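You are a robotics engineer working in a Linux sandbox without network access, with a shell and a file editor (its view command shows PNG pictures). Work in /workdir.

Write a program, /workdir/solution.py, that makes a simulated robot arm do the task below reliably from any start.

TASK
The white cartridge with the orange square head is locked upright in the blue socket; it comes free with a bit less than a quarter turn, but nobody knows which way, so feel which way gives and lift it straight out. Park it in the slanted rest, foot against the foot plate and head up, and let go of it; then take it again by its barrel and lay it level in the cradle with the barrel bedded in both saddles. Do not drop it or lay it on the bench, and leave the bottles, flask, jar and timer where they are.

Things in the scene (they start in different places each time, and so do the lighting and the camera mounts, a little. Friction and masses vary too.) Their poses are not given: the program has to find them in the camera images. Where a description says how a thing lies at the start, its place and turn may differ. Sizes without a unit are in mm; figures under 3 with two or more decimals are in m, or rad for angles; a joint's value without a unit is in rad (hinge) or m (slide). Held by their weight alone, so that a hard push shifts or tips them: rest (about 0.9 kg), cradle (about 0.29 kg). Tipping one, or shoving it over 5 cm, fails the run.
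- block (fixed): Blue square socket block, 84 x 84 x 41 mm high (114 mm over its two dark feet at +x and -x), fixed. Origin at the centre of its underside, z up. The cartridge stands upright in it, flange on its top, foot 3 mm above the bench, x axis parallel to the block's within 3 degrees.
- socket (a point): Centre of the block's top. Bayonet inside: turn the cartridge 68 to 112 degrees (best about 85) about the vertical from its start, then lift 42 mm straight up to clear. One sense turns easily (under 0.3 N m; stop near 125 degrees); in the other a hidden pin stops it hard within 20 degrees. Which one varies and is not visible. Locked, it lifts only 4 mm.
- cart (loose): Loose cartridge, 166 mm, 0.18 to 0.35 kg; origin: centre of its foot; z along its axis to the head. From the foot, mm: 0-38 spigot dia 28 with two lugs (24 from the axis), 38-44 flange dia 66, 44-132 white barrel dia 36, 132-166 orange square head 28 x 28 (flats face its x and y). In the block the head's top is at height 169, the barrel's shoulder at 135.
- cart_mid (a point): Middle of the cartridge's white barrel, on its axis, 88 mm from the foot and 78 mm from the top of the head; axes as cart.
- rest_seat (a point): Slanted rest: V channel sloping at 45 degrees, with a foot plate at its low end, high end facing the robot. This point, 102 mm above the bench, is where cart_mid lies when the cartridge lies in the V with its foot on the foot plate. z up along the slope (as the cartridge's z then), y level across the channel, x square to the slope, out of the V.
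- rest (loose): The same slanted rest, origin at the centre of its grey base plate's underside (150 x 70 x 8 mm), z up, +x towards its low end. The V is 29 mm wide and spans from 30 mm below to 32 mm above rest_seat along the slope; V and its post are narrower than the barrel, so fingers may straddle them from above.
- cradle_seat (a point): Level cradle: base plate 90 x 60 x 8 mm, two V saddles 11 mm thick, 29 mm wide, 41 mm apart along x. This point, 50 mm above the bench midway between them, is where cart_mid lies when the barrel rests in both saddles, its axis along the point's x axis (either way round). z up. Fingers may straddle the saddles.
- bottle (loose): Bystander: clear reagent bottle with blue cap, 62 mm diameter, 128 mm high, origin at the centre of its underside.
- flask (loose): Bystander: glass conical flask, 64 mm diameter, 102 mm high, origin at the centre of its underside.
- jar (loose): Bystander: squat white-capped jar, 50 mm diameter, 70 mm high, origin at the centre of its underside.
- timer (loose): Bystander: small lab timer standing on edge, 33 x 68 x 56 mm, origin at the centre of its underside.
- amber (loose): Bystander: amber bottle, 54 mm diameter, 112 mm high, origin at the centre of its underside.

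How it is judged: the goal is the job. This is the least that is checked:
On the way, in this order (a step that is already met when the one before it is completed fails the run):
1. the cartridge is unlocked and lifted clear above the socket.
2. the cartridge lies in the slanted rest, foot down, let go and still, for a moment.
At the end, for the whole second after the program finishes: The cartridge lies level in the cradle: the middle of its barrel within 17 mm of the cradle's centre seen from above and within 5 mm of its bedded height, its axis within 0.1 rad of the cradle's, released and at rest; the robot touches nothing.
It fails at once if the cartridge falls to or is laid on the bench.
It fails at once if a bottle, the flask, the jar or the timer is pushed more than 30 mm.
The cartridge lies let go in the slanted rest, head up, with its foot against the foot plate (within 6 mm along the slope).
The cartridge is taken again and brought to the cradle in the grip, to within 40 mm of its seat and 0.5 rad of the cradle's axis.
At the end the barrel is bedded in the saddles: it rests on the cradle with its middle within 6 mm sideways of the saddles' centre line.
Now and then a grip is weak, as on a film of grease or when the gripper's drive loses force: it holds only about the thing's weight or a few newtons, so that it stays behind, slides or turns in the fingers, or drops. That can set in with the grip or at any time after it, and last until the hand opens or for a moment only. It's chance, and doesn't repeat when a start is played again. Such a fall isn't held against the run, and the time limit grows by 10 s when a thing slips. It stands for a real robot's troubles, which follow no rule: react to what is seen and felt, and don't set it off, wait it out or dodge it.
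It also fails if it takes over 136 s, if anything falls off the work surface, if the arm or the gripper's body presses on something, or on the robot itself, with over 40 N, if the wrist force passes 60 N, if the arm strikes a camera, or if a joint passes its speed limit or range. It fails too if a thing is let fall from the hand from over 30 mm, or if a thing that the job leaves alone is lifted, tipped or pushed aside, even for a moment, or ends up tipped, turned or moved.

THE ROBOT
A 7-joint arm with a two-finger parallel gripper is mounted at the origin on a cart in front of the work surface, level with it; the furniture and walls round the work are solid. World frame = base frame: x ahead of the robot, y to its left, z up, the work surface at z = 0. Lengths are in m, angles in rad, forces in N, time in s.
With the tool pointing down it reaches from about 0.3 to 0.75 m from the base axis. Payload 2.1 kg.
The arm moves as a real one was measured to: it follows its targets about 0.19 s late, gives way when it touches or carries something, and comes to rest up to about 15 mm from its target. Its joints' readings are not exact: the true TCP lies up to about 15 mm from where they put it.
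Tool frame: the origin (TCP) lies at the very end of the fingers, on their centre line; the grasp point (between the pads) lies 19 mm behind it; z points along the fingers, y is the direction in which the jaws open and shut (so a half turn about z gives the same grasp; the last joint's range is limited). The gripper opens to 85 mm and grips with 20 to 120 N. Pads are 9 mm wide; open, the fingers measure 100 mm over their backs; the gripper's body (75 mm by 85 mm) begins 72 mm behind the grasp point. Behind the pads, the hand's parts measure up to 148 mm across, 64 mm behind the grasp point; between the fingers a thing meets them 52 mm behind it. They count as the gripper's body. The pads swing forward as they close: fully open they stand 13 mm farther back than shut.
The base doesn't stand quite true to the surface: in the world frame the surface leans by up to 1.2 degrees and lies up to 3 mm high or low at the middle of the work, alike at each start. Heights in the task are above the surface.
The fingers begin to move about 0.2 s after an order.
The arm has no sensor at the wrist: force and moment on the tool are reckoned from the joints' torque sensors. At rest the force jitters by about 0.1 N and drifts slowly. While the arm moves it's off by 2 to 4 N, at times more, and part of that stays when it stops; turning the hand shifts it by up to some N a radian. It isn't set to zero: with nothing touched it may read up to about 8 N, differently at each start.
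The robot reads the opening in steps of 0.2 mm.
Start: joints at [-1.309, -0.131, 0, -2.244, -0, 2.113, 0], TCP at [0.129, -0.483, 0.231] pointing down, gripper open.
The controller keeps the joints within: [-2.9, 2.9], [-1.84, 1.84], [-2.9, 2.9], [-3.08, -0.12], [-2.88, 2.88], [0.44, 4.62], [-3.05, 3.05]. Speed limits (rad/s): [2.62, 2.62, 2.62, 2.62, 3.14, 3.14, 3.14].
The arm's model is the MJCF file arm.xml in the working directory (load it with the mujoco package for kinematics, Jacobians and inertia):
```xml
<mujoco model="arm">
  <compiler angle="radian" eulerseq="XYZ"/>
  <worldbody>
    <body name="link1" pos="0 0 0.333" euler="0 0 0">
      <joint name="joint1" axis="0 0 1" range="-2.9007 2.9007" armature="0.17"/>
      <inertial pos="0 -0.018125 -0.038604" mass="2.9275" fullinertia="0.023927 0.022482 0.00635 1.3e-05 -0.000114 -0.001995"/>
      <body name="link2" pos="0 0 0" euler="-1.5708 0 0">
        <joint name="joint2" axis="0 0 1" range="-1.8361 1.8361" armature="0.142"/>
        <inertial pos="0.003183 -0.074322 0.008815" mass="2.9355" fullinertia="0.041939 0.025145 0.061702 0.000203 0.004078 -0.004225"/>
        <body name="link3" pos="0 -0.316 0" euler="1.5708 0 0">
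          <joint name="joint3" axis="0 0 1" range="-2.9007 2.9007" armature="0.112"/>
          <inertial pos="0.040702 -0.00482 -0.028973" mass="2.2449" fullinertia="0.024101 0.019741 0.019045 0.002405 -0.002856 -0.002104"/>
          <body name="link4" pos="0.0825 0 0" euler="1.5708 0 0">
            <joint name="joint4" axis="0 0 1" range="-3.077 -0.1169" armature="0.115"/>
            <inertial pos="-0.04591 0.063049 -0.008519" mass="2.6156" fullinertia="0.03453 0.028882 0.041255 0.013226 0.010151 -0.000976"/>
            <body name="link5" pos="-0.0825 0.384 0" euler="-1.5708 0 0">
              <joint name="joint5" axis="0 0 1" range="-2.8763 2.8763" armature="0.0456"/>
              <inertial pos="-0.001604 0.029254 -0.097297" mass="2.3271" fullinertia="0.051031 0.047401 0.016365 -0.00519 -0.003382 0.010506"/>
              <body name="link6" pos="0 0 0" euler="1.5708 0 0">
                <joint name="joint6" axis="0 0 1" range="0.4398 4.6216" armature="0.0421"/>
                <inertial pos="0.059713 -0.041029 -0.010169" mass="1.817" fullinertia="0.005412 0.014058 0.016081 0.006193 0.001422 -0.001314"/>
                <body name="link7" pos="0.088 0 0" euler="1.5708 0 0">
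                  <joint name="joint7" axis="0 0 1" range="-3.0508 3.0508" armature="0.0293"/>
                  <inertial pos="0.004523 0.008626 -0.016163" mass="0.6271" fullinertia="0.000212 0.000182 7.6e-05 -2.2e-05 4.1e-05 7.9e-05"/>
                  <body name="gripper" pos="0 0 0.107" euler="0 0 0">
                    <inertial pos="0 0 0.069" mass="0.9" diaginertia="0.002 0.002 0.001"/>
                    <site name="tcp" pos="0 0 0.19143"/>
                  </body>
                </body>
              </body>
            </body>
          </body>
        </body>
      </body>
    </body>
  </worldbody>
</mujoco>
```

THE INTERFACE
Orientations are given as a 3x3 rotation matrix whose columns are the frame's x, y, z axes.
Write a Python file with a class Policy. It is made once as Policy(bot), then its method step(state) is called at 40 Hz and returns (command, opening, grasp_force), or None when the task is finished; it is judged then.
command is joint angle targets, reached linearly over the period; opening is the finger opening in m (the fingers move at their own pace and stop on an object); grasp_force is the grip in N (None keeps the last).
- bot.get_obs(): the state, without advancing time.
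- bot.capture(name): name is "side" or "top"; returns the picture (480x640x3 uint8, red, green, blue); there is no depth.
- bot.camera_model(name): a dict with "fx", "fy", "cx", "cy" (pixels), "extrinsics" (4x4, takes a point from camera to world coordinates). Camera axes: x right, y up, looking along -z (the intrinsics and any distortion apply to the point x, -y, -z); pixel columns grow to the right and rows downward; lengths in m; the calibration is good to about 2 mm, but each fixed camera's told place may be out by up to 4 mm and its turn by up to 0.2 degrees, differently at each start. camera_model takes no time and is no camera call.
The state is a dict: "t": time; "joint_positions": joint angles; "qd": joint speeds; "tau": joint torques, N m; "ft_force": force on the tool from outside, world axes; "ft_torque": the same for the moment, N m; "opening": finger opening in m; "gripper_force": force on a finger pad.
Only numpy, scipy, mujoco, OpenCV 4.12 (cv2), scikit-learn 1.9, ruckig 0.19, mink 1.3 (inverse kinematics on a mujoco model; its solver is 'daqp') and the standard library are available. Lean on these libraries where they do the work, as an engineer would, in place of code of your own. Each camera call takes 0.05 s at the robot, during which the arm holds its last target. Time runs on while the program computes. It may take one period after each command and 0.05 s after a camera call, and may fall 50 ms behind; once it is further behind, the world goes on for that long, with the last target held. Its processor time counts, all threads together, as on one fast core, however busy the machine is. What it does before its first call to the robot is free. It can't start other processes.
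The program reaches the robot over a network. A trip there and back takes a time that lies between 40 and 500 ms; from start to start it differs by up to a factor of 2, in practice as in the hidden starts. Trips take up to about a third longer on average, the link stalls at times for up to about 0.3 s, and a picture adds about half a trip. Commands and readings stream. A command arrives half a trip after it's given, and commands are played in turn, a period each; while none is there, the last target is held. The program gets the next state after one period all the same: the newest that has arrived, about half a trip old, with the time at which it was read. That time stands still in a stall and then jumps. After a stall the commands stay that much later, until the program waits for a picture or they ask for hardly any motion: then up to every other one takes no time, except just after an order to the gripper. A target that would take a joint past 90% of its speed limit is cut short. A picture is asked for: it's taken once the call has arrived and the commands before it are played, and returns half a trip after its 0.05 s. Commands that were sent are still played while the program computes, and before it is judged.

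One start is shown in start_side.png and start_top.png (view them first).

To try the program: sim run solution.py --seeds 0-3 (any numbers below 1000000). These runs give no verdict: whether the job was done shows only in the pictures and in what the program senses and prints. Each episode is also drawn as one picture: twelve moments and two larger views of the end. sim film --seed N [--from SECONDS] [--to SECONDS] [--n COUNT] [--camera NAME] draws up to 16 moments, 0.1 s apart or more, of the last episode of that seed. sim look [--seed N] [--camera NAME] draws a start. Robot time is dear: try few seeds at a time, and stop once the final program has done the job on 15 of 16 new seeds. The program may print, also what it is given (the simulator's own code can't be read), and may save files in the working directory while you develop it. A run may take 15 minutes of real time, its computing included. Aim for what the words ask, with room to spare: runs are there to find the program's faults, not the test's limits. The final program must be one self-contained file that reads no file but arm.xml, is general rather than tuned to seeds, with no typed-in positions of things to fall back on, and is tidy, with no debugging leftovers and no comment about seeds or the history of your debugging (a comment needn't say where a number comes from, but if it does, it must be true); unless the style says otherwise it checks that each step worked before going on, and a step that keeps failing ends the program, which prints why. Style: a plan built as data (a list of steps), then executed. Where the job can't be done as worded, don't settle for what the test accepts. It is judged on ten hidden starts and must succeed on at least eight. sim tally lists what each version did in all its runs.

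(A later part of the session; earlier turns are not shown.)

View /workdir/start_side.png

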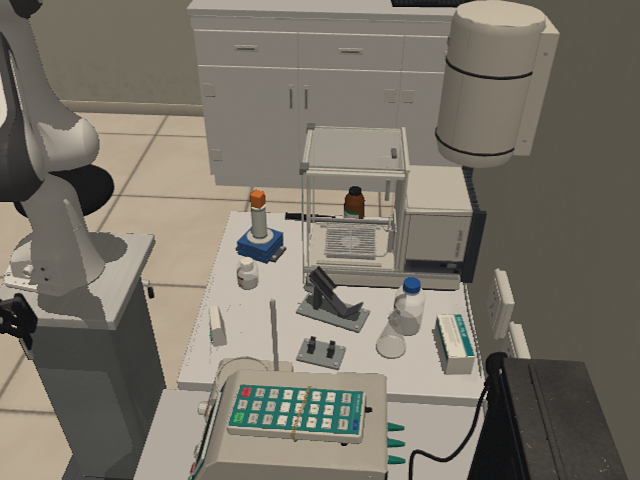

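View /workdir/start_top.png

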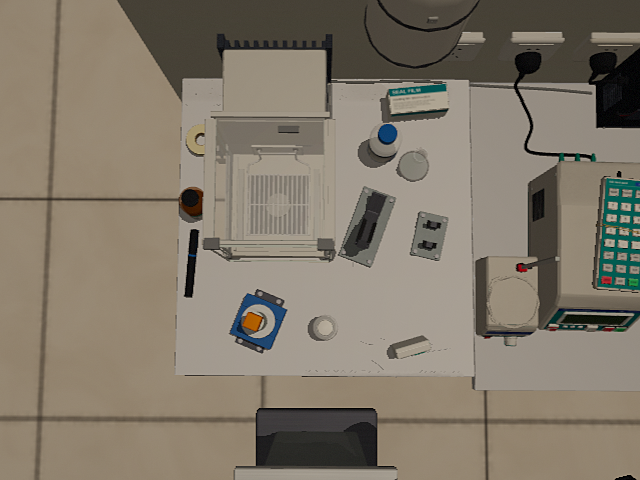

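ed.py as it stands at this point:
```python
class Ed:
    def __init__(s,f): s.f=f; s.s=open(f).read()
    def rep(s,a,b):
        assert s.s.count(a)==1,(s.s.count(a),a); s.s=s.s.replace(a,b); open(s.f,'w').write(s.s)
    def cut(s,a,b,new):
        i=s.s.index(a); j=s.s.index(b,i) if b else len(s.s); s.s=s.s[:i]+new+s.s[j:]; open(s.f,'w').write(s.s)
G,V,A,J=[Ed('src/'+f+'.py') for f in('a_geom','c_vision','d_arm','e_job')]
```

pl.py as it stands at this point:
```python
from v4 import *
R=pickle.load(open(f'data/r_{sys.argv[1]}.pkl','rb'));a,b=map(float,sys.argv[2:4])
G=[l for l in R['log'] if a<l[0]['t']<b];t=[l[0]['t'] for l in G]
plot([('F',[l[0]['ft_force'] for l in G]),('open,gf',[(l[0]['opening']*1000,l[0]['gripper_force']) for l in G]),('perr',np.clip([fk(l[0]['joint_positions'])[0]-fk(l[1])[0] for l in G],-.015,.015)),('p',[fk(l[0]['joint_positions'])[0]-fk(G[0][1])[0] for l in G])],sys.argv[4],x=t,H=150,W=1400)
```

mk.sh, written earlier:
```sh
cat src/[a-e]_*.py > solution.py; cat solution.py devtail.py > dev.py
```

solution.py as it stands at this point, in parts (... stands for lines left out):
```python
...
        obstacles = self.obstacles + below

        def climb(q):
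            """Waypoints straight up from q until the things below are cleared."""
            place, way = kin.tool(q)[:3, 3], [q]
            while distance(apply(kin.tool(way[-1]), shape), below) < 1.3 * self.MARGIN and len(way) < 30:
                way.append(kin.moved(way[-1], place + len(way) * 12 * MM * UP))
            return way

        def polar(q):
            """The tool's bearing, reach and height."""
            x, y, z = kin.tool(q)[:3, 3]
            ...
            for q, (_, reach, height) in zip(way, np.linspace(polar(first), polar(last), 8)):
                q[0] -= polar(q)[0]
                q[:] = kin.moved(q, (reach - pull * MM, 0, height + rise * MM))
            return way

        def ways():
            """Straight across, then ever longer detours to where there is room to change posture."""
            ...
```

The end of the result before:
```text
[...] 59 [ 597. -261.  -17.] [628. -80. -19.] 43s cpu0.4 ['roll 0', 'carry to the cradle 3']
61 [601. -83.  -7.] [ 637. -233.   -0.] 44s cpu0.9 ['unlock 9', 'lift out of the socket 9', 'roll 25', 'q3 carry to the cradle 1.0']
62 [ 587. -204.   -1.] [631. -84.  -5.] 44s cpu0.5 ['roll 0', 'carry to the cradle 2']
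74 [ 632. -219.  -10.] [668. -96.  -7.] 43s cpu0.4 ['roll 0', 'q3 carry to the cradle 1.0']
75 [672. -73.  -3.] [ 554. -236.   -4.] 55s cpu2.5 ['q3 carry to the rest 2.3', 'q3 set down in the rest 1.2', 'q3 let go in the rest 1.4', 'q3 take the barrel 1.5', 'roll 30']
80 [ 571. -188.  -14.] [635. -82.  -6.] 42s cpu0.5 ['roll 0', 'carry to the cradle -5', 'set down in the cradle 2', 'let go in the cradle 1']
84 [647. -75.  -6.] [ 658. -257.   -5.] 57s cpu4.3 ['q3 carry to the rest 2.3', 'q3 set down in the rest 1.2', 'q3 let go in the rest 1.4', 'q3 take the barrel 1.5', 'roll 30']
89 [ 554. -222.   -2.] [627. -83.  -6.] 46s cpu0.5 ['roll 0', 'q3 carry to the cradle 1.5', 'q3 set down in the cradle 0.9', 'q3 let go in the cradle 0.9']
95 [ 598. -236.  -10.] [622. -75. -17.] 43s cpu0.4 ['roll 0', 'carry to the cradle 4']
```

```bash
cd /workdir; export OMP_NUM_THREADS=1; python - <<'E'
from ed import *
A.cut('''            """Waypoints straight up from q''','''            return way

        def polar''','''            """Waypoints up from q until the things below are cleared, edging away from anything close."""
            place, way = kin.tool(q)[:3, 3], [q]
            steps = MM * np.array([(0, 0, 12), (0, -3, 12), (0, 3, 12), (-3, 0, 12)])
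            while distance(apply(kin.tool(way[-1]), shape), below) < 1.3 * self.MARGIN and len(way) < 30:
                ahead = [kin.moved(way[-1], place + step) for step in steps]
                pick = np.argmax([min(self.MARGIN / 2, self.clearance(a, shape, self.obstacles)) for a in ahead])
                place = place + steps[pick]
                way.append(ahead[pick])
''')
E
sh mk.sh
for k in 0 1 2 3; do python t9.py $((k*24)) $((k*24+24)) > o9$k & done; wait; cat o9? | grep -E "rest|cradle|FAULT|q3"; cat o9? | wc -l
```

```bash
cd /workdir; export OMP_NUM_THREADS=1; sim run dev.py --seeds 105,216,211,203 | tee o; python audit.py $(grep -oP 'key \K\d+' o)
```

```text
5 [ 586. -276.  -12.] [657. -81. -11.] 45s cpu0.6 ['roll 0', 'q3 carry to the cradle 1.2']
13 [664. -78.  -4.] [ 583. -273.   -1.] 54s cpu4.1 ['q3 carry to the rest 2.3', 'q3 set down in the rest 1.2', 'q3 let go in the rest 1.4', 'q3 take the barrel 1.5', 'roll 30']
22 [ 600. -114.  -20.] [ 630. -231.   -0.] 43s cpu0.7 ['roll 5', 'q3 carry to the cradle 0.9']
25 [ 573. -125.  -17.] [ 596. -282.  -16.] 42s cpu0.8 ['roll 0', 'let go in the cradle 9']
28 [663. -76.  -5.] [ 556. -276.  -13.] 56s cpu3.9 ['q3 carry to the rest 2.3', 'q3 set down in the rest 1.2', 'q3 let go in the rest 1.4', 'q3 take the barrel 1.5', 'roll 30']
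41 [ 651. -187.  -13.] [676. -83. -19.] 42s cpu0.5 ['roll 0', 'carry to the cradle 8']
42 [ 653. -101.   -3.] [ 636. -271.   -0.] 42s cpu0.5 ['roll 10', 'q3 carry to the cradle 1.0']
44 [ 668. -264.   -3.] [ 568. -111.  -13.] 49s cpu2.4 ['q3 carry to the rest 2.1', 'q3 let go in the rest 1.1', 'q3 take the barrel 1.2', 'roll 0']
50 [ 669. -255.   -7.] [654. -79. -10.] 45s cpu0.7 ['q3 carry to the rest 0.9', 'roll 0', 'q3 carry to the cradle 1.2']
53 [ 664. -270.   -7.] [553. -85. -15.] 46s cpu0.9 ['q3 carry to the rest 1.1', 'roll 0']
59 [ 597. -261.  -17.] [628. -80. -19.] 43s cpu0.5 ['roll 0', 'carry to the cradle 4']
61 [601. -83.  -7.] [ 637. -233.   -0.] 44s cpu0.9 ['unlock 9', 'lift out of the socket 9', 'roll 25', 'q3 carry to the cradle 1.0']
74 [ 632. -219.  -10.] [668. -96.  -7.] 43s cpu0.5 ['roll 0', 'q3 carry to the cradle 1.0']
75 [672. -73.  -3.] [ 554. -236.   -4.] 55s cpu3.0 ['q3 carry to the rest 2.3', 'q3 set down in the rest 1.2', 'q3 let go in the rest 1.4', 'q3 take the barrel 1.5', 'roll 30']
80 [ 571. -188.  -14.] [635. -82.  -6.] 42s cpu0.8 ['roll 0', 'carry to the cradle 1', 'set down in the cradle 1', 'let go in the cradle 1']
84 [647. -75.  -6.] [ 658. -257.   -5.] 57s cpu3.6 ['q3 carry to the rest 2.3', 'q3 set down in the rest 1.2', 'q3 let go in the rest 1.4', 'q3 take the barrel 1.5', 'roll 30']
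89 [ 554. -222.   -2.] [627. -83.  -6.] 46s cpu0.5 ['roll 0', 'q3 carry to the cradle 1.5', 'q3 set down in the cradle 0.9', 'q3 let go in the cradle 0.9']
95 [ 598. -236.  -10.] [622. -75. -17.] 43s cpu0.5 ['roll 0', 'carry to the cradle 5']
96
```

```text
seed 105: ran (76.78 s, 6.03 s of it while the program computed)
  peaks (forces smoothed over 0.04 s; joint_speed as a share of its limit): {'wrist_N': 15.02, 'joint_speed': 0.34}
  printed:
       misfit rest [ 0.7  2.  -0. ] 1.1 deg setback 6
    46.0 s, lift by the barrel: the hand ran into something
    57.1 s, carry to the cradle: the hand ran into something
       misfit cradle [ 2.4  3.8 -0.4] 1.3 deg setback 6
    done: the cartridge lies in the cradle
    key 46824
seed 216: ran (146.66 s, 7.69 s of it while the program computed)
  peaks (forces smoothed over 0.04 s; joint_speed as a share of its limit): {'wrist_N': 11.34, 'joint_speed': 0.45}
  printed:
       misfit rest [1.3 0.1 0.6] 0.4 deg setback 6
    63.7 s: the grip is weak, gripping again
    82.8 s, check the cradle: the cartridge lies badly in the cradle, off by [5. 2. 2.] mm
    100.5 s: the grip is weak, gripping again
    107.5 s: the grip is weak, gripping again
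    114.7 s: the grip is weak, gripping again
    120.1 s: the grip is weak, gripping again
    126.1 s, lift by the barrel: the grip does not hold the cartridge
    128.7 s, carry to the rest: there is no clear way for the arm
    143.4 s, check the cradle: the cartridge lies badly in the cradle, off by [4. 0. 4.] mm
    key 47349
seed 211: ran (62.05 s, 3.46 s of it while the program computed)
  peaks (forces smoothed over 0.04 s; joint_speed as a share of its limit): {'wrist_N': 6.48, 'joint_speed': 0.32}
  printed:
       misfit rest [ 1.6 -0.2 -0.5] 0.9 deg setback 6
       misfit cradle [-0.2 -0.   0.7] 0.8 deg setback 6
    done: the cartridge lies in the cradle
    key 46954
seed 203: ran (97.51 s, 4.98 s of it while the program computed)
  peaks (forces smoothed over 0.04 s; joint_speed as a share of its limit): {'wrist_N': 5.31, 'joint_speed': 0.35}
  printed:
    18.3 s, unlock: bad grip: the fingers are 31 mm apart, not 28 mm
       misfit rest [0.8 0.1 0.8] 0.9 deg setback 11
       misfit cradle [-0.2  0.9  1.2] 1.3 deg setback 11
    done: the cartridge lies in the cradle
    key 45354
seed 105 drawn, picture: /workdir/pics/film_77_105.png
seed 203 drawn, picture: /workdir/pics/film_77_203.png
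seed 211 drawn, picture: /workdir/pics/film_77_211.png
seed 216 drawn, picture: /workdir/pics/film_77_216.png
4 run
46824 furniture 15 @43 take the barrel | bottle gap 32 moved [0.0] rest,cradle [2.6 7.8] weak [] []
47349 furniture 22 @100 lift by the barrel | bottle gap 22 moved [0.1] rest,cradle [2.5 3.5] weak [63.6667] [121.6]
46954 furniture 22 @44 take the barrel | bottle gap 80 moved [0.9] rest,cradle [1.4 1.7] weak [17.8] [18.3083]
45354 furniture 15 @93 let go in the cradle | bottle gap 6 moved [0.5] rest,cradle [2.6 1.2] weak [14.225] [40.3083]
```

View /workdir/pics/film_77_105.png

View /workdir/pics/film_77_216.png

```bash
cd /workdir; cat pl.py devtail.py audit.py; python pl.py 46824 40 65 pics/a.png; python pl.py 47349 58 130 pics/b.png; cat data/r_46824.txt data/r_47349.txt | cut -c1-170
```

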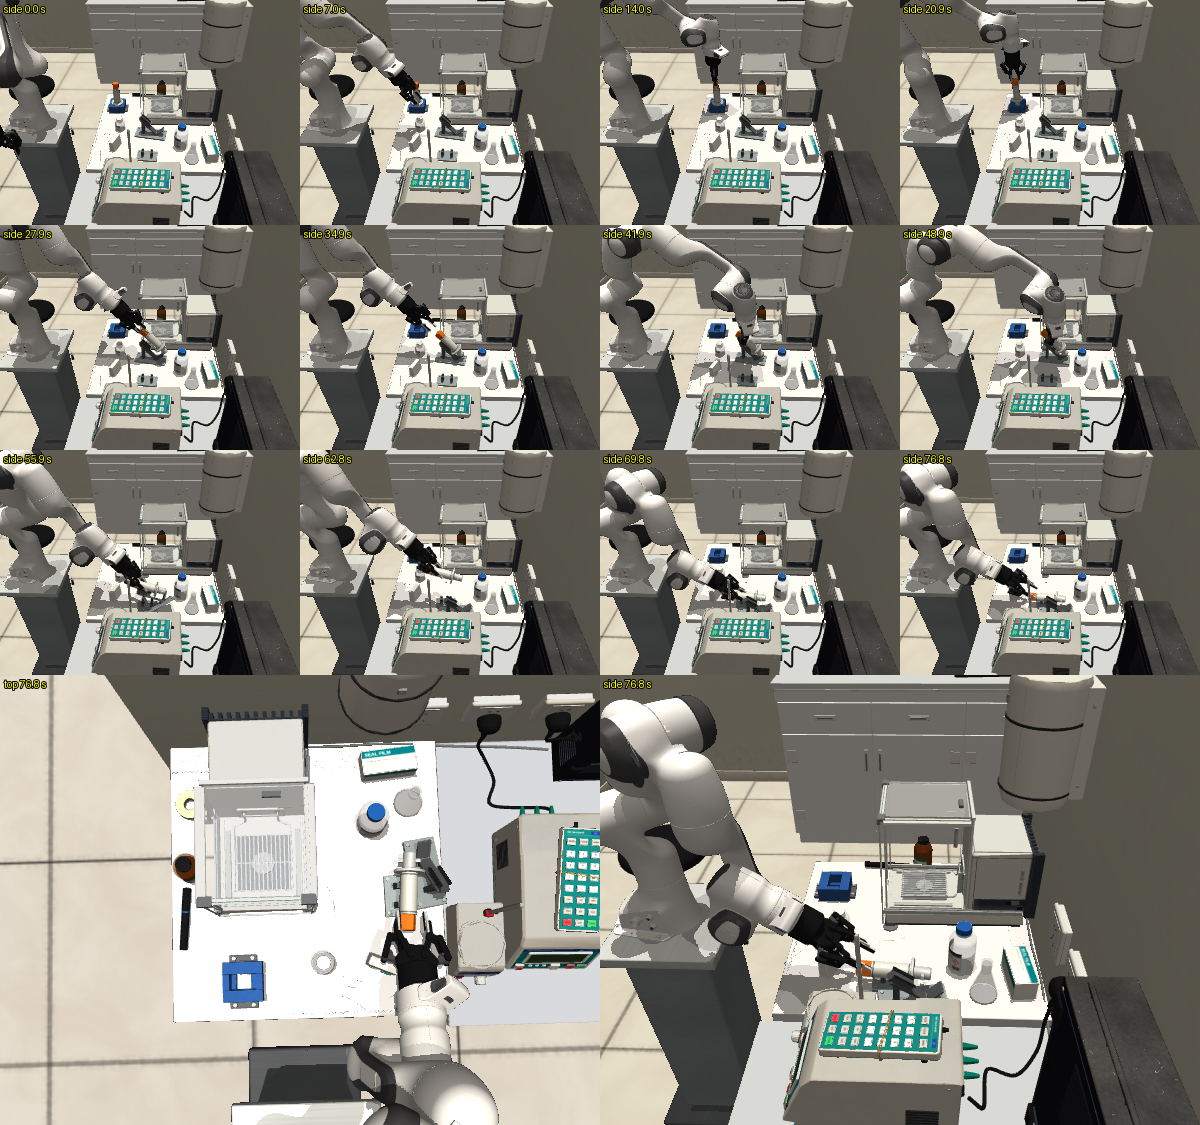

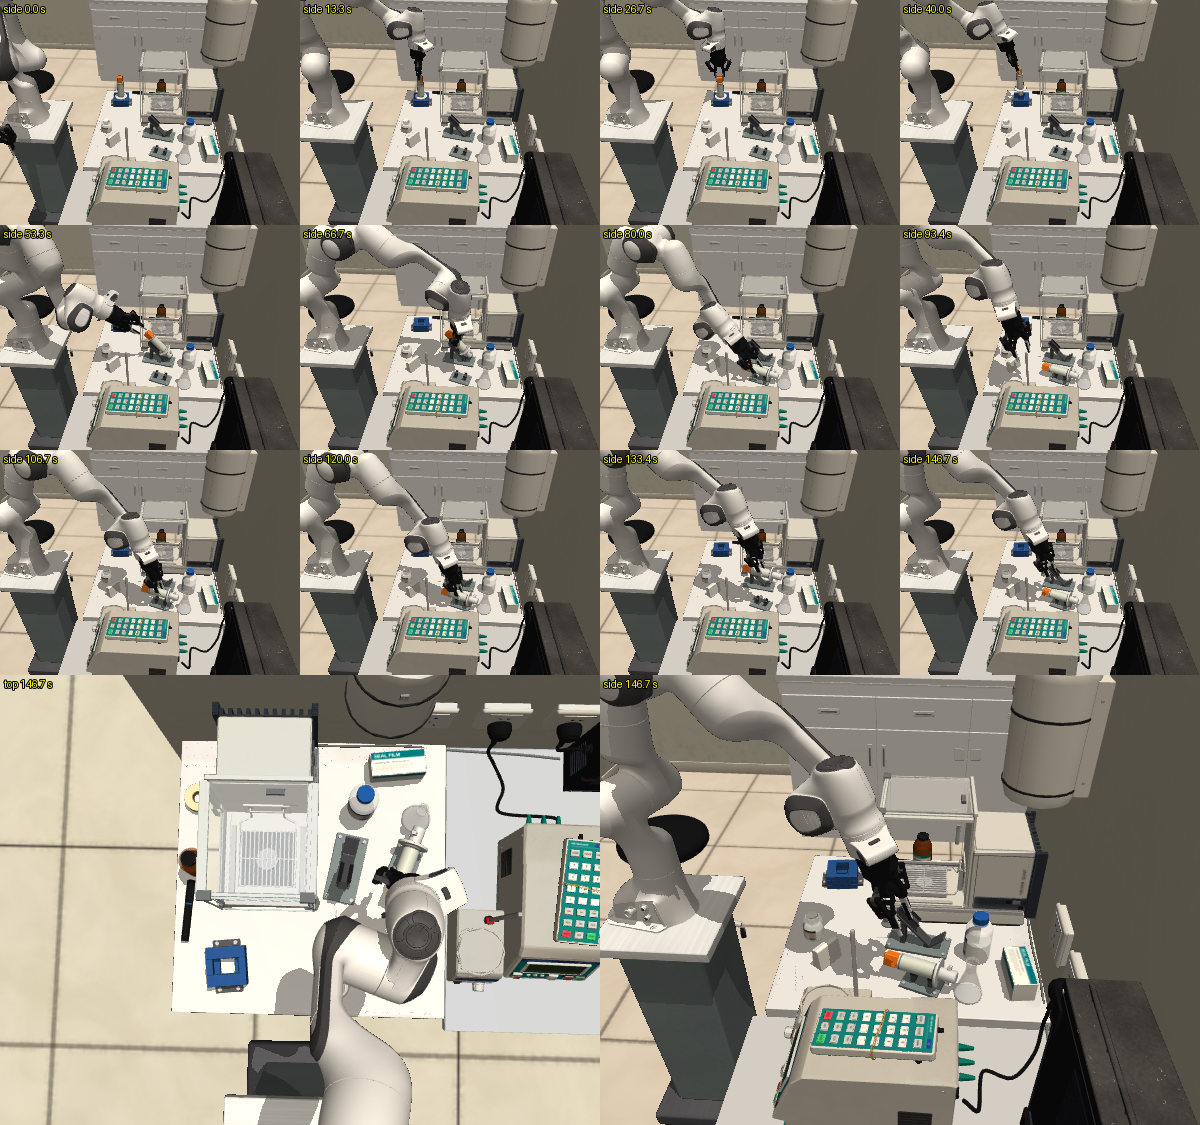

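```text
from v4 import *
R=pickle.load(open(f'data/r_{sys.argv[1]}.pkl','rb'));a,b=map(float,sys.argv[2:4])
G=[l for l in R['log'] if a<l[0]['t']<b];t=[l[0]['t'] for l in G]
plot([('F',[l[0]['ft_force'] for l in G]),('open,gf',[(l[0]['opening']*1000,l[0]['gripper_force']) for l in G]),('perr',np.clip([fk(l[0]['joint_positions'])[0]-fk(l[1])[0] for l in G],-.015,.015)),('p',[fk(l[0]['joint_positions'])[0]-fk(G[0][1])[0] for l in G])],sys.argv[4],x=t,H=150,W=1400)


# ================= development instrumentation
import pickle, traceback
np.set_printoptions(precision=1, suppress=True, linewidth=170)
DBG = dict(log=[], pics=[], fits=[], steps=[], txt=[])
_print = print
def note(*a): DBG['txt'].append('%6.1f ' % DBG['job'].arm.state['t'] + ' '.join(str(x) for x in a))
def print(*a): note('>>>', *a); _print(*a)
_fit = fit
def fit(solid, guess, pictures, *a, **k):
    f = _fit(solid, guess, pictures, *a, **k)
    if k.get('dark') or solid is CARTRIDGE:
        s, t = difference(guess, f.pose)
        note('   fit', 'hand' if k.get('dark') else 'cart', len(pictures), s / MM, t / DEG, '%.2f' % f.score)
    return f
_lc = locate_cartridge
def locate_cartridge(g, pictures, screens, *a, **k):
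    T = _lc(g, pictures, screens, *a, **k)
    if T is not None: note('   head agreement %.2f' % head_agreement(T, pictures, screens))
    DBG['fits'].append((DBG['job'].arm.state['t'], g, T, [(dict(p.camera.__dict__), p.rgb) for p in pictures], screens, a)); return T
def _wrap(cls, name, after):
    f = getattr(cls, name)
    def g(s, *a, **k):
        r = f(s, *a, **k); after(s, r, *a); return r
    setattr(cls, name, g)
_wrap(Job, '__init__', lambda s, r, *a: DBG.update(job=s))
_wrap(Job, 'capture', lambda s, r, n: DBG['pics'].append((s.arm.state, n, r, s.arm.tool())))
_wrap(Workspace, 'choose', lambda s, r, o, w, *x: note('   choose', ' '.join('%.2f' % x for x in r[1]), 'z', r[0][:3, 2] * 100, 'clear %.0f' % (s.clearance(r[1], np.vstack(hand_body(w)), s.obstacles) / MM)))
_wrap(Workspace, 'route', lambda s, r, a, b, sh, th: note('   route', 'len %.2f' % leg_lengths(r).sum(), 'clear %.0f' % (min(s.clearance(q, sh, s.obstacles) for q in r) / MM)))
_ctr = Arm.come_to_rest
def _c(s):
    yield from _ctr(s)
    a, b = difference(s.kinematics.tool(s.q), s.tool()); note('   at rest', a / MM, b / DEG, 'W', s.wrench())
Arm.come_to_rest = _c
def _step(st):
    def act(job, *a):
        note('STEP', st.name); DBG['steps'].append((job.arm.state['t'], st.name))
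        r = yield from st.action(job, *a)
        if job.held is not None: note('   held', job.held[:3, 3] / MM, job.held[:3, 2] * 100, 'open %.1f' % (job.arm.state['opening'] / MM), 'F %.0f' % job.arm.state['gripper_force'], 'twist %.0f' % (job.twist / DEG))
        if st.name[:3] in ('set', 'che'):
            m = job.misfit(a[0]); (print if st.name[0] == 'c' else note)('   misfit', a[0], m[0], '%.1f deg' % (m[1] / DEG), 'setback %.0f' % (job.setback / MM))
        return r
    return st._replace(action=act)
for _L in (PLAN, UNLOCK, PARK, PICK_UP, LAY, PICK_UPRIGHT): _L[:] = [_step(s) for s in _L]
RECOVER = _step(RECOVER)
_P = Policy
class Policy(_P):
    def step(s, state):
        try: r = _P.step(s, state)
        except Exception: print(traceback.format_exc()); r = None
        if r is not None and state['t'] < 135 + 10 * any('>>>' in x and ' s, ' in x for x in DBG['txt']): DBG['log'].append((state, s.arm.q, r[0], DBG['job'].held, s.arm.kinematics.error)); return r
        j = DBG.pop('job'); DBG['seats'] = j.seats; DBG['fix'] = j.fixtures; DBG['cams'] = {n: dict(c.__dict__) for n, c in j.cameras.items()}; k = '%.5f' % j.cameras['top'].position[0]
        pickle.dump(DBG, open('data/r_%s.pkl' % k[2:], 'wb')); open('data/r_%s.txt' % k[2:], 'w').write('\n'.join(DBG['txt']) + '\n'); _print('key', k[2:])
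from v4 import *
exec(open('solution.py').read());np.set_printoptions(precision=1)
from scipy.ndimage import median_filter
def cam(d):
    c=Camera.__new__(Camera);c.__dict__.update(d);return c
L=[];rows=[];kin=Kinematics();W=Workspace(kin)
for key in sys.argv[1:]:
    R=pickle.load(open(f'data/r_{key}.pkl','rb'));G=R['log'];S=R['steps']
    name=lambda t:[n for a,n in S if a<=t][-1]
    c=cam(R['cams']['top']);tops=[Picture(c,p[2]) for p in R['pics'] if p[1]=='top'];sides=[p[2] for p in R['pics'] if p[1]=='side']
    b0,b1=[locate_bottles(p,R['fix']['socket']) for p in(tops[0],tops[-1])]
    cl=[];bc=[]
    for l in G[::3]:
        kin.error=l[4];w=l[0]['opening'];q=l[0]['joint_positions'];sh=np.vstack(hand_body(w)+(placed(l[3],CARTRIDGE) if l[3] is not None else []))
        cl.append((W.clearance(q,sh,W.FURNITURE[1:]),l[0]['t']));P=apply(kin.tool(q),sh)
        if b0: bc.append(np.hypot(np.maximum(np.linalg.norm(P[:,:2]-b0[0][:2],axis=1)-.031,0),np.maximum(P[:,2]-.128,0)).min())
    m=min(cl);mv=[]
    t,g,T,P,scr,a=R['fits'][-1]
    for n,s in(('rest',REST),('cradle',CRADLE)):
        f0=fit(s,R['fix'][n],[tops[0]],.002*np.eye(3)[:2],[DEG*UP]).pose;f1=fit(s,f0,[tops[-1]],.002*np.eye(3)[:2],[DEG*UP],scr+(hulls(placed(T,CARTRIDGE)) if T is not None else [])).pose
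        mv.append(np.linalg.norm(difference(f0,f1)[0])/MM)
    weak=[l[0]['t'] for l in G if l[3] is not None and l[0]['gripper_force']<50]
    print(key,'furniture %.0f @%.0f %s | bottle gap %.0f moved'%(m[0]/MM,m[1],name(m[1]),min(bc or[9])/MM),[round(np.linalg.norm(a-b)/MM,1).item() for a,b in zip(b0,b1)],'rest,cradle',np.array(mv),'weak',weak[:1],weak[-1:])
    rows.append((key,[l[0]['ft_force'] for l in G]))
    u=c.project(np.array([.62,-.12,0]));cs=cam(R['cams']['side'])
    df=np.uint8(np.clip(128+tops[-1].rgb.astype(int)-tops[0].rgb,0,255))
    ims=[cv2.resize(x,(330,330),interpolation=cv2.INTER_CUBIC) for x in(crop(tops[-1].rgb,u,130,1),crop(df,u,130,1),crop(sides[-1],cs.project(R['seats']['cradle'][:3,3]),60,1))];cv2.putText(ims[0],key,(5,18),0,.6,(255,0,0),2);L+=ims
    plot([(key,[l[0]['ft_force'] for l in G])],f'/tmp/f{key}.png',x=[l[0]['t'] for l in G],H=150)
cv2.imwrite('pics/z.png',mont(L,6));cv2.imwrite('pics/p.png',np.vstack([cv2.imread(f'/tmp/f{k}.png') for k in sys.argv[1:]]))
   0.0 STEP survey the bench
   1.1 STEP calibrate the hand
   1.1    choose 0.05 -0.41 -0.21 -2.92 0.22 3.09 -0.39 z [ 55.2   0.  -83.4] clear 85
   1.1    route len 1.62 clear 77
   6.2    fit hand 1 [ 0.1  6.  -0.4] [0. 0. 0.] 0.65
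   6.2    fit hand 1 [-1.3 -1.9 -2.3] [0. 0. 0.] 0.62
   6.2 STEP take the head
   6.2    choose 0.30 -0.20 -0.00 -2.56 0.00 2.36 0.30 z [   0.   -0. -100.] clear 71
   6.2    route len 0.82 clear 74
   8.8    fit hand 1 [2.4 2.  2.6] [0. 0. 0.] 0.58
  11.5    at rest [ 0.1  0.7 -0.8] [-0.1 -0.  -0. ] W [-1.2 -0.5  1.5 -0.1 -0.4 -0.2]
  12.3    held [-1.  -0.2 51.6] [   0.3    0.2 -100. ] open 25.5 F 70 twist 0
  12.3 STEP unlock
  16.3    at rest [ 1.1 -0.8 -0.4] [-0.1 -0.1 -0.3] W [-3.1 -1.2  4.3 -0.  -0.2 -0.3]
  19.1    at rest [ 1.2 -1.7 -0.2] [-0.  -0.1 -0.3] W [-0.8 -3.3  1.7  0.2 -0.1 -0.2]
  19.1    held [-1.  -0.2 51.6] [   0.3    0.2 -100. ] open 25.5 F 70 twist 87
  19.1 STEP make room for parking
  19.1    held [-1.  -0.2 51.6] [   0.3    0.2 -100. ] open 25.5 F 70 twist 87
  19.1 STEP lift out of the socket
  21.1    fit hand 1 [ 0.2 -0.3 -0.6] [0. 0. 0.] 0.56
  21.1    fit cart 1 [-0.1  0.   5.1] [0.  0.1 0. ] 0.63
  21.1    fit cart 1 [-0.   0.  -0.1] [ 0. -0.  0.] 0.60
  21.1    head agreement 0.97
  22.6    held [-0.9 -0.1 46.6] [   0.2    0.1 -100. ] open 25.5 F 70 twist 87
  22.6 STEP carry to the rest
  22.6    choose -0.08 0.12 -0.01 -2.76 0.09 3.68 -1.49 z [ 69.9 -11.2 -70.6] clear 25
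  22.6    route len 1.94 clear 20
  27.4    fit hand 1 [-4.  -1.1 -0.3] [0. 0. 0.] 0.56
  27.4    fit hand 1 [ 2.  -1.6 -2.3] [0. 0. 0.] 0.64
  27.4    fit cart 2 [ 2.4  1.2 -1.9] [-0. -0. -0.] 0.53
  27.4    fit cart 2 [-0.1  0.1  0.1] [-0.1  0.  -0.1] 0.51
  27.4    fit cart 2 [ 1.7  1.2 -1.4] [-0.4  0.2 -0.4] 0.39
  27.4    fit cart 2 [0.1 0.5 0.1] [ 0.1 -0.   0.1] 0.37
  27.4    head agreement 0.95
  28.3    held [ 0.8  0.  49.5] [   0.3   -0.1 -100. ] open 25.5 F 70 twist 87
  28.3 STEP set down in the rest
  29.9    at rest [-1.1  0.1 -2.9] [ 0.2  0.5 -0.1] W [-2.4 -2.4 -4.5  0.4  1.4  0.3]
  30.6    at rest [-0.2  0.1 -1.2] [ 0.1  0.1 -0.1] W [-2.4 -2.6 -4.8  0.4  1.5  0.3]
  32.6    at rest [ 0.5 -0.2  2.6] [-0.  -0.2 -0. ] W [-3.1 -2.6 -0.9  0.4  0.9  0.4]
  32.6    held [ 0.8  0.  49.5] [   0.3   -0.1 -100. ] open 25.5 F 70 twist 87
  32.6    misfit rest [ 2.4 -0.1  0.5] 0.2 deg setback 6
  32.6 STEP let go in the rest
  34.6 STEP check the rest
  35.8    fit cart 2 [0.7 1.9 0.4] [0.6 0.5 0.5] 0.55
  35.8    fit cart 2 [ 0.1 -0.1  0. ] [0. 0. 0.] 0.54
  35.8    fit cart 2 [-0.7  2.3 -1.6] [0.6 0.6 0.5] 0.55
  35.8    fit cart 2 [ 0.1 -0.1 -0.3] [ 0.   0.1 -0. ] 0.53
  35.8    head agreement 0.98
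  35.8 >>>    misfit rest [ 0.7  2.  -0. ] 1.1 deg setback 6
  35.8 STEP take the barrel
  35.8    choose -0.36 0.41 0.10 -1.91 0.43 2.20 -0.05 z [  2.9  38.3 -92.3] clear 15
  35.8    route len 1.83 clear 35
  40.3    fit hand 1 [2.4 2.1 0.1] [0. 0. 0.] 0.25
  40.3    fit hand 1 [2.5 0.8 0.9] [0. 0. 0.] 0.56
  42.8    at rest [ 0.1 -0.8 -1. ] [-0.3 -0.1  0.2] W [ 0.1 -1.9  1.7 -0.8 -0.1 -0.2]
  43.2    at rest [ 0.2 -0.7 -1. ] [-0.2 -0.1  0.1] W [ 0.  -1.9  1.6 -0.8 -0.1 -0.2]
  43.9    at rest [ 0.2 -0.3 -0.7] [-0.  -0.1 -0.1] W [ 0.1 -1.8  1.5 -0.7 -0.1 -0.2]
  44.6    held [-3.  -0.5 -9. ] [-76.5   0.2 -64.4] open 32.7 F 69 twist 87
  44.6 STEP lift by the barrel
  46.0 >>> 46.0 s, lift by the barrel: the hand ran into something
  46.0 STEP recover
  46.6    at rest [-0.4 -1.  -3.2] [ 0.   0.9 -0. ] W [-1.2 -2.8 -1.5 -0.8 -0.2 -0.1]
  49.0    fit hand 1 [-2.1 14.9 -1.3] [0. 0. 0.] 0.12
  49.0    fit hand 1 [ 1.2 -0.8 -1.1] [0. 0. 0.] 0.41
  49.0    fit cart 2 [ 0.3 -0.3  1.8] [-0.5 -0.9 -0.3] 0.50
  49.0    fit cart 2 [ 0.1 -0.   0.1] [-0. -0. -0.] 0.47
  49.0    fit cart 2 [-0.8  0.8 -0.1] [0.6 1.2 0.4] 0.47
  49.0    fit cart 2 [-0.1 -0.2  0.9] [0.3 0.5 0.2] 0.46
  49.0    head agreement 0.81
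  49.0    held [ -3.   -0.6 -10.9] [-77.8   0.1 -62.8] open 32.5 F 70 twist 87
  49.0 STEP carry to the cradle
  49.0    choose -0.80 0.50 0.27 -2.40 -0.47 3.54 -0.05 z [ 62.4  -7.4 -77.8] clear 49
  49.0    route len 2.20 clear 23
  54.9    fit hand 1 [-1.5  2.2 -0.5] [0. 0. 0.] 0.58
  54.9    fit hand 1 [-0.4  0.8  0.9] [0. 0. 0.] 0.65
  54.9    fit cart 2 [-1.   0.2 -1. ] [ 0.4  4.8 -0.2] 0.36
  54.9    fit cart 2 [0.2 0.  0. ] [ 0.   0.4 -0. ] 0.34
  54.9    fit cart 2 [ 1.7 -0.1  3.1] [-0.1 -1.1  0.1] 0.48
  54.9    fit cart 2 [ 0.2 -0.  -0.6] [0.  0.4 0. ] 0.47
  54.9    head agreement 0.57
  54.9    choose -0.64 0.68 0.07 -2.41 -0.47 4.02 -0.07 z [ 80.6  -9.7 -58.3] clear 47
  54.9    route len 1.53 clear 52
  57.1 >>> 57.1 s, carry to the cradle: the hand ran into something
  57.1 STEP recover
  58.1    at rest [-5.1  2.8  2. ] [ 0.1 -0.1 -0.3] W [-3.5  0.9 -4.1  0.2  0.7 -0.3]
  60.5    fit hand 1 [-0.2 -0.8  0.1] [0. 0. 0.] 0.57
  60.5    fit hand 1 [-0.4  0.2  0.2] [0. 0. 0.] 0.71
  60.5    fit cart 2 [ 0.9  0.1 -0.5] [0.1 0.4 0.1] 0.59
  60.5    fit cart 2 [-0.   0.  -0.2] [-0.  -0.1  0. ] 0.57
  60.5    head agreement 0.92
  60.5    held [ -0.   -0.3 -11.3] [-57.9   0.3 -81.5] open 32.5 F 74 twist 87
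  60.5 STEP carry to the cradle
  60.5    choose -0.69 0.69 0.07 -2.39 -0.56 4.02 0.02 z [ 81.3  -5.7 -57.9] clear 44
  60.5    route len 2.04 clear 58
  65.9    fit hand 1 [-0.1  0.8 -0.1] [0. 0. 0.] 0.60
  65.9    fit hand 1 [-0.4 -1.  -1. ] [0. 0. 0.] 0.69
  65.9    fit cart 2 [ 1.1 -0.1  0.7] [ 0.1  0.8 -0. ] 0.49
  65.9    fit cart 2 [-1.4  0.1 -0.3] [-0.  -0.3 -0. ] 0.51
  65.9    fit cart 2 [-2.5  0.1 -6. ] [0.1 1.6 0. ] 0.34
  65.9    fit cart 2 [-0.9  0.1 -0.7] [0.  0.4 0. ] 0.32
  65.9    head agreement 0.75
  66.7    held [  0.1  -0.  -11.8] [-57.1  -0.1 -82.1] open 32.5 F 74 twist 87
  66.7 STEP set down in the cradle
  68.4    at rest [-0.   2.5 -1.5] [0.1 0.4 0.3] W [-3.5  0.3 -4.3  0.5  1.1 -0.2]
  69.0    at rest [ 0.3  2.2 -0.5] [0.  0.2 0.2] W [-3.4  0.7 -4.8  0.6  1.2 -0.1]
  69.4    at rest [ 0.4  2.  -0.3] [0.  0.2 0.2] W [-3.4  0.9 -5.1  0.6  1.2 -0.1]
  69.8    at rest [0.4 1.8 0.1] [ 0.  -0.   0.2] W [-3.5  1.3 -5.4  0.7  1.1  0. ]
  71.6    at rest [0.7 3.  6.5] [ 0.  -0.7  0.3] W [-4.5  2.5 -0.1  0.7  0.4  0.3]
  71.6    held [  0.1  -0.  -11.8] [-57.1  -0.1 -82.1] open 32.5 F 75 twist 87
  71.6    misfit cradle [ 5.4  3.  -0.4] 0.8 deg setback 6
  71.6 STEP let go in the cradle
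  73.6 STEP check the cradle
  74.8    fit cart 2 [2.7 2.9 1.2] [-0.1 -1.2  1.6] 0.45
  74.8    fit cart 2 [-1.9  0.8  1.2] [ 0.   0.5 -0.6] 0.46
  74.8    fit cart 2 [ 1.   0.6 -0.1] [0.1 1.2 0.2] 0.48
  74.8    fit cart 2 [-1.3  0.4 -0.4] [-0.  -0.2 -0.2] 0.48
  74.8    head agreement 0.84
  74.8 >>>    misfit cradle [ 2.4  3.8 -0.4] 1.3 deg setback 6
  74.8 >>> done: the cartridge lies in the cradle
   0.0 STEP survey the bench
   1.3 STEP calibrate the hand
   1.3    choose 0.10 -0.28 -0.21 -2.80 0.27 3.11 -0.39 z [ 55.2   0.  -83.4] clear 43
   1.3    route len 1.62 clear 36
   6.6    fit hand 1 [-2.8  2.1 -0.2] [0. 0. 0.] 0.69
   6.6    fit hand 1 [-0.4 -2.1 -2.8] [0. 0. 0.] 0.61
   6.6 STEP take the head
   6.6    choose 0.36 -0.12 -0.00 -2.47 -0.00 2.36 0.26 z [   0.   -0. -100.] clear 52
   6.6    route len 0.80 clear 35
   9.3    fit hand 1 [1.8 1.4 1.9] [0. 0. 0.] 0.61
  12.0    at rest [-0.5  2.  -0.8] [-0.1 -0.   0.1] W [ 0.7  4.4  0.8 -0.3  0.2 -0.3]
  13.0    at rest [ 1.8 -2.7  0.4] [ 0.  -0.2 -0.2] W [ 0.7  4.6  0.5 -0.3  0.1 -0.3]
  13.6    at rest [ 1.7 -2.8  0.4] [-0.  -0.1 -0.2] W [ 0.8  4.7  0.6 -0.3  0.1 -0.3]
  14.1    at rest [ 0.2 -0.5  0.2] [-0. -0.  0.] W [ 0.5  4.1  0.9 -0.3  0.1 -0.3]
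  15.0    held [ 2.2 -0.  52.5] [  -0.3    0.  -100. ] open 25.7 F 70 twist 0
  15.0 STEP unlock
  18.6    at rest [ 0.2 -1.2 -0. ] [ 0.   0.  -0.2] W [ 0.2  6.4  0.4  0.8  0.2 -0.7]
  20.3    at rest [-0.3 -1.3  0.4] [-0.  -0.   0.1] W [ 0.6  3.6  0.9 -0.2  0.3 -0.2]
  24.4    at rest [ 0.4 -0.7  0.5] [-0.  -0.2  0.2] W [ 0.8  3.5  0.8  0.   0.1 -0.2]
  27.2    at rest [ 2.4 -3.3  0.7] [-0.2 -0.4  0.1] W [ 2.   2.5 -1.2 -0.2 -0.8  0. ]
  27.2    held [ 2.2 -0.  52.5] [  -0.3    0.  -100. ] open 25.7 F 69 twist -87
  27.2 STEP make room for parking
  29.3    choose 0.30 -0.29 0.07 -2.80 -0.19 2.85 0.39 z [ 33.8   5.2 -94. ] clear 112
  29.3    route len 0.87 clear 45
  31.9    fit hand 1 [-0.7 -0.4 -0.4] [0. 0. 0.] 0.59
  34.5    at rest [ 0.3 -1.3 -0.5] [-0.1  0.   0.1] W [ 0.2  4.7  1.3 -0.3  0.6 -0.4]
  35.3    at rest [ 0.3 -0.3 -0. ] [-0. -0.  0.] W [ 0.1  4.6  1.1 -0.3  0.6 -0.4]
  36.4    held [-22.6  -0.4  49.3] [ 34.6  -0.  -93.8] open 25.5 F 70 twist -87
  36.4 STEP lift out of the socket
  38.6    fit hand 1 [-0.2  0.2  0.3] [0. 0. 0.] 0.60
  38.6    fit cart 1 [0.1 0.  1.8] [0. 0. 0.] 0.61
  38.6    fit cart 1 [0.  0.  0.3] [0. 0. 0.] 0.58
  38.6    head agreement 0.82
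  40.0    held [-21.8  -0.   47.3] [ 34.6   0.1 -93.8] open 25.5 F 70 twist -87
  40.0 STEP carry to the rest
  40.0    choose -0.59 0.34 0.09 -2.42 -1.14 3.74 -0.79 z [ 71.9  20.9 -66.3] clear 47
  40.0    route len 2.67 clear 21
  46.2    fit hand 1 [ 0.3  1.7 -0.1] [0. 0. 0.] 0.63
  46.2    fit hand 1 [ 0.8 -1.1 -1.5] [0. 0. 0.] 0.54
  46.2    fit cart 2 [0.2 1.3 0.3] [ 0.1 -0.   0.1] 0.49
  46.2    fit cart 2 [-0.   0.2  0.1] [-0.1  0.  -0.1] 0.47
  46.2    head agreement 0.99
  47.1    held [-20.3   0.2  47.6] [ 34.7   0.  -93.8] open 25.5 F 70 twist -87
  47.1 STEP set down in the rest
  48.8    at rest [0.8 0.2 0.8] [ 0.2  0.  -0.2] W [-2.6  5.3 -1.8 -0.5  1.5 -0.6]
  51.0    at rest [0.2 0.5 1.7] [ 0.2  0.  -0.2] W [-3.4  5.1  1.7 -0.4  1.  -0.5]
  51.0    held [-20.3   0.2  47.6] [ 34.7   0.  -93.8] open 25.5 F 70 twist -87
  51.0    misfit rest [1.2 0.5 0.1] 0.0 deg setback 6
  51.0 STEP let go in the rest
  53.1 STEP check the rest
  54.6    fit cart 2 [ 0.7 -0.2  1.4] [-0.1  0.3 -0.2] 0.52
  54.6    fit cart 2 [-0.2  0.1 -0.1] [0.1 0.1 0. ] 0.50
  54.6    fit cart 2 [-0.  -0.4  0.5] [-0.3 -0.1 -0.3] 0.52
  54.6    fit cart 2 [-0.3  0.2 -0. ] [0.2 0.4 0.1] 0.50
  54.6    head agreement 1.00
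  54.6 >>>    misfit rest [1.3 0.1 0.6] 0.4 deg setback 6
  54.6 STEP take the barrel
  54.6    choose -0.30 0.52 0.08 -1.72 0.27 2.15 0.05 z [ -0.7  26.9 -96.3] clear 23
  54.6    route len 2.17 clear 26
  59.2    fit hand 1 [ 0.2 -0.  -0.1] [0. 0. 0.] 0.52
  61.7    at rest [-0.  -1.1 -1.1] [-0.2 -0.2  0.5] W [ 1.2  3.1  1.3 -0.6  0.2 -0.2]
  62.7    at rest [ 0.3 -0.2 -1. ] [-0.1 -0.  -0.2] W [ 1.1  3.1  1.1 -0.6  0.2 -0.2]
  63.6    held [ -3.   -0.7 -11.5] [-76.5   0.4 -64.4] open 32.5 F 72 twist -87
  63.6 STEP lift by the barrel
  63.7 >>> 63.7 s: the grip is weak, gripping again
  64.4    at rest [ 0.3 -1.3 -0.1] [ 0.  -0.  -0.4] W [ 0.9  2.5 -0.1 -0.9  0.3 -0.1]
  65.9    at rest [ 0.5 -0.1 -0.1] [ 0.1 -0.  -0.4] W [ 1.2  3.5  0.1 -0.7  0.1 -0.2]
  68.9    fit hand 1 [0.2 0.2 0.3] [0. 0. 0.] 0.50
  68.9    fit cart 1 [ 1.6 -1.3  2.6] [-0. -0. -0.] 0.51
  68.9    fit cart 1 [-0.1  0.1 -0.2] [-0.1 -0.3 -0.1] 0.50
  68.9    head agreement 0.98
  68.9    held [ -2.1  -0.2 -13.4] [-76.7  -0.1 -64.2] open 32.5 F 71 twist -87
  68.9 STEP carry to the cradle
  68.9    choose -0.27 0.57 -0.03 -2.25 0.04 3.52 -0.02 z [ 60.4 -21.8 -76.7] clear 55
  68.9    route len 1.52 clear 23
  73.5    fit hand 1 [-2.9 -0.7 -0.3] [0. 0. 0.] 0.64
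  73.5    fit hand 1 [-0.2 -1.2 -1.2] [0. 0. 0.] 0.50
  73.5    fit cart 2 [ 0.2 -0.2 -2. ] [0.1 0.2 0.1] 0.53
  73.5    fit cart 2 [ 0.5 -0.2  0.3] [-0. -0. -0.] 0.52
  73.5    head agreement 0.82
  74.2    held [ -2.5   0.1 -11.6] [-76.5   0.2 -64.5] open 32.5 F 71 twist -87
  74.2 STEP set down in the cradle
  76.1    at rest [ 0.6 -0.3  1.9] [-0.2  0.   0.1] W [-0.7  2.2 -1.9  0.4  1.2 -0.2]
  76.7    at rest [ 0.6 -0.2  1.7] [-0.1 -0.   0.1] W [-0.6  2.3 -1.8  0.4  1.2 -0.2]
  77.2    at rest [ 0.3 -0.1  0.6] [-0.  0.  0.] W [-0.7  2.6 -1.7  0.4  1.2 -0.2]
  79.2    at rest [-0.8  0.3  0.1] [ 0.  0. -0.] W [-2.   2.3  2.2  0.4  1.1 -0.1]
  79.2    held [ -2.5   0.1 -11.6] [-76.5   0.2 -64.5] open 32.5 F 71 twist -87
  79.2    misfit cradle [-0.9  0.   0.8] 0.0 deg setback 6
  79.2 STEP let go in the cradle
  81.3 STEP check the cradle
  82.8    fit cart 2 [-2.4  2.4  4.2] [-0.9 -2.6 -0.8] 0.48
  82.8    fit cart 2 [ 1.2 -0.4  0.4] [0.1 0.2 0.2] 0.47
  82.8    fit cart 2 [-2.4  1.9  4.5] [-1.2 -3.7 -0.2] 0.48
  82.8    fit cart 2 [-0.1  0.2  0.4] [-0.1 -0.4  0.1] 0.45
  82.8    head agreement 0.96
  82.8 >>> 82.8 s, check the cradle: the cartridge lies badly in the cradle, off by [5. 2. 2.] mm
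  82.8 STEP recover
  83.5    at rest [ 0.5  0.  -0. ] [0. 0. 0.] W [ 0.8  3.1  0.8  0.3  0.9 -0.3]
  84.7    route len 1.48 clear 26
  90.1    fit cart 2 [ 3.7  1.2 -1.4] [0.7 2.5 2.5] 0.47
  90.1    fit cart 2 [0.1 0.1 0.4] [-0.  -0.1 -0. ] 0.45
  90.1    fit cart 2 [-2.5 -5.5 11.4] [ -3.5 -11.8  -6.5] 0.49
  90.1    fit cart 2 [ 1.1 -0.3  0.5] [-0.1 -0.3 -0. ] 0.47
  90.1    fit cart 2 [-2.9 -8.2  2.8] [-1.3 -0.8 -9.3] 0.43
  90.1    fit cart 2 [ 0.1 -0.5 -0. ] [-0.1 -1.  -0.6] 0.40
  90.1    fit cart 2 [ 2.7  6.2 10.9] [ -4.5 -11.7   4.8] 0.50
  90.1    fit cart 2 [ 0.6 -0.4  1.3] [0.5 0.9 0.5] 0.47
  90.1    fit cart 2 [-1.1 -5.8 -5.8] [ 1.5  2.3 -6.2] 0.50
  90.1    fit cart 2 [ 0.3 -0.2  0.5] [ 0.2  0.7 -0.3] 0.47
  90.1    head agreement 0.98
  90.1 STEP take the barrel
  90.1    choose -0.30 0.50 -0.03 -2.05 -0.05 2.92 0.09 z [ 34.2 -13.4 -93. ] clear 24
  90.1    route len 1.61 clear 36
  94.8    fit hand 1 [-0.6 -0.2 -0.2] [0. 0. 0.] 0.53
  97.5    at rest [-0.2 -0.   0.2] [-0.1  0.  -0. ] W [-0.3  4.   1.5  0.1  0.6 -0.3]
  98.3    held [ -4.2   0.5 -13.1] [-96.5   0.  -26.2] open 31.4 F 70 twist -87
  98.3 STEP lift by the barrel
 100.5    fit hand 1 [1.2 0.1 0.1] [0. 0. 0.] 0.53
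 100.5    fit cart 1 [ 2.1 -0.9 -7.5] [1.4 3.6 0. ] 0.56
 100.5    fit cart 1 [-0.3  0.1 -0.8] [0.1 0.3 0. ] 0.55
 100.5    head agreement 0.96
 100.5 >>> 100.5 s: the grip is weak, gripping again
 102.5    at rest [-2.4  0.7 -4.5] [0.1 0.5 0.1] W [ 0.4  2.9 -0.2  0.3  0.9 -0.2]
 104.7    at rest [-0.5  0.1  0.3] [-0.1  0.  -0. ] W [ 0.9  3.3  0.3  0.1  0.6 -0.3]
 107.5    fit hand 1 [ 0.2 -0.  -0. ] [0. 0. 0.] 0.54
 107.5    fit cart 1 [-1.8  0.6 -7.2] [1.8 4.7 0. ] 0.59
 107.5    fit cart 1 [-0.1  0.  -0.2] [0.1 0.2 0. ] 0.57
 107.5    head agreement 0.98
 107.5 >>> 107.5 s: the grip is weak, gripping again
 109.5    at rest [-2.3  0.7 -4.4] [0.1 0.5 0.1] W [ 1.8  4.4 -0.4  0.2  1.  -0.4]
 111.8    at rest [-0.5  0.1  0.3] [-0.1  0.  -0. ] W [ 0.8  3.7  1.9  0.1  0.7 -0.3]
 114.7    fit hand 1 [ 0. -0. -0.] [0. 0. 0.] 0.54
 114.7    fit cart 1 [ 0.1 -0.3 -6.8] [ 2.   5.1 -0.1] 0.60
 114.7    fit cart 1 [-0.5  0.2 -0.5] [0.1 0.2 0. ] 0.59
 114.7    head agreement 0.98
 114.7 >>> 114.7 s: the grip is weak, gripping again
 117.0    at rest [-2.7  0.8 -4.8] [0.1 0.6 0.1] W [ 0.8  3.   0.1  0.4  1.  -0.3]
 119.2    at rest [-0.6  0.1  0.2] [-0.1  0.  -0. ] W [ 0.   2.8  1.4  0.2  0.6 -0.2]
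 120.1 >>> 120.1 s: the grip is weak, gripping again
 121.6    at rest [ 9.6 -3.4 20.7] [-0.6 -1.5 -0. ] W [ 0.5  3.3  8.2 -0.1 -0.1 -0.3]
 123.8    at rest [ 1.8 -0.6  0.1] [-0.1  0.1  0. ] W [ 0.2  3.2  2.2  0.2  0.7 -0.2]
 124.7    at rest [-0.2 -0.2 -1.3] [-0.   0.  -0.1] W [ 0.5  2.6  1.8  0.2  0.7 -0.2]
 125.3    at rest [-0.2 -0.  -0.7] [-0. -0. -0.] W [ 0.6  2.5  1.6  0.2  0.6 -0.2]
 126.1 >>> 126.1 s, lift by the barrel: the grip does not hold the cartridge
 126.1 STEP recover
 126.6    at rest [-0.5  0.3  0.8] [ 0.  0. -0.] W [ 1.4  2.2  0.6  0.1  0.5 -0.2]
 128.7    fit hand 1 [-0.2  0.3  0.3] [0. 0. 0.] 0.53
 128.7    fit cart 1 [-0.8  0.2 -7.1] [ 2.4  6.1 -0.1] 0.60
 128.7    fit cart 1 [-0.1  0.  -0.3] [ 0.1  0.2 -0. ] 0.59
 128.7    head agreement 0.96
 128.7    held [-7.7  0.1 -5.6] [-92.8  -0.1 -37.4] open 31.4 F 71 twist -87
 128.7 STEP carry to the rest
 128.7    choose -0.25 0.89 0.05 -1.05 0.13 1.55 0.08 z [-33.5  25.4 -90.7] clear 2
 128.7 >>> 128.7 s, carry to the rest: there is no clear way for the arm
 128.7 STEP recover
 129.7    at rest [ 1.3 -0.7  1.4] [-0.1 -0.2 -0.1] W [ 0.8  3.5 -0.8  0.2  0.8 -0.3]
 131.7    fit hand 1 [ 0.2 -0.3 -0.3] [0. 0. 0.] 0.56
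 131.7    fit cart 1 [-0.7  0.2 -0.8] [0.2 0.4 0.1] 0.52
 131.7    fit cart 1 [ 0.1 -0.   0. ] [-0.  -0.1  0. ] 0.53
 131.7    fit cart 1 [-0.4 -0.  -7.5] [ 1.2  3.  -0. ] 0.42
 131.7    fit cart 1 [-0.4  0.1 -0.1] [ 0.3  0.8 -0. ] 0.40
 131.7    head agreement 1.00
 131.7    held [-8.6  0.  -5.2] [-92.6   0.2 -37.8] open 31.4 F 71 twist -87
 131.7 STEP carry to the cradle
 131.7    choose -0.34 0.50 0.02 -2.05 0.02 2.94 -0.02 z [ 36.4 -10.4 -92.5] clear 23
 131.7    route len 0.44 clear 26
 134.5    fit hand 1 [-0.8  0.1  0.2] [0. 0. 0.] 0.53
 134.5    fit cart 1 [ 0.8 -0.3 -0.1] [-0.2 -0.7  0.1] 0.63
 134.5    fit cart 1 [-0.   0.   0.1] [0.  0.1 0. ] 0.61
 134.5    head agreement 0.94
 135.0    held [-7.8  0.  -4.9] [-92.9   0.2 -36.9] open 31.4 F 71 twist -87
 135.0 STEP set down in the cradle
 136.8    at rest [ 0.1 -0.5  1.6] [-0.1 -0.1 -0. ] W [-0.2  3.  -0.4  0.1  0.8 -0.2]
 137.4    at rest [ 0.3 -0.5  1.7] [-0.1 -0.1 -0. ] W [-0.2  2.9 -0.8  0.1  0.8 -0.2]
 138.0    at rest [0.  0.3 0.4] [-0. -0.  0.] W [-0.2  2.8 -0.7  0.1  0.8 -0.2]
 139.9    at rest [-0.3  0.1  3.6] [ 0.  -0.1  0. ] W [-0.6  3.   3.1  0.1  0.8 -0.3]
 139.9    held [-7.8  0.  -4.9] [-92.9   0.2 -36.9] open 31.4 F 71 twist -87
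 139.9    misfit cradle [ 2.6 -0.   0.3] 0.1 deg setback 6
 139.9 STEP let go in the cradle
 142.0 STEP check the cradle
 143.4    fit cart 2 [-2.8  1.8  3.8] [-1.5 -4.3 -1.3] 0.46
 143.4    fit cart 2 [-1.1  0.   0.5] [-0.2 -0.6  0.1] 0.42
 143.4    fit cart 2 [-4.2  0.3  2.7] [-1.4 -4.  -0.3] 0.46
 143.4    fit cart 2 [0.1 0.4 0.5] [-0.1 -0.2 -0.3] 0.44
 143.4    head agreement 0.95
 143.4 >>> 143.4 s, check the cradle: the cartridge lies badly in the cradle, off by [4. 0. 4.] mm
 143.4 STEP recover
 144.0    at rest [ 0.5 -0.  -0.2] [-0.1  0.   0.1] W [ 1.3  2.3  1.6  0.1  0.7 -0.2]
```

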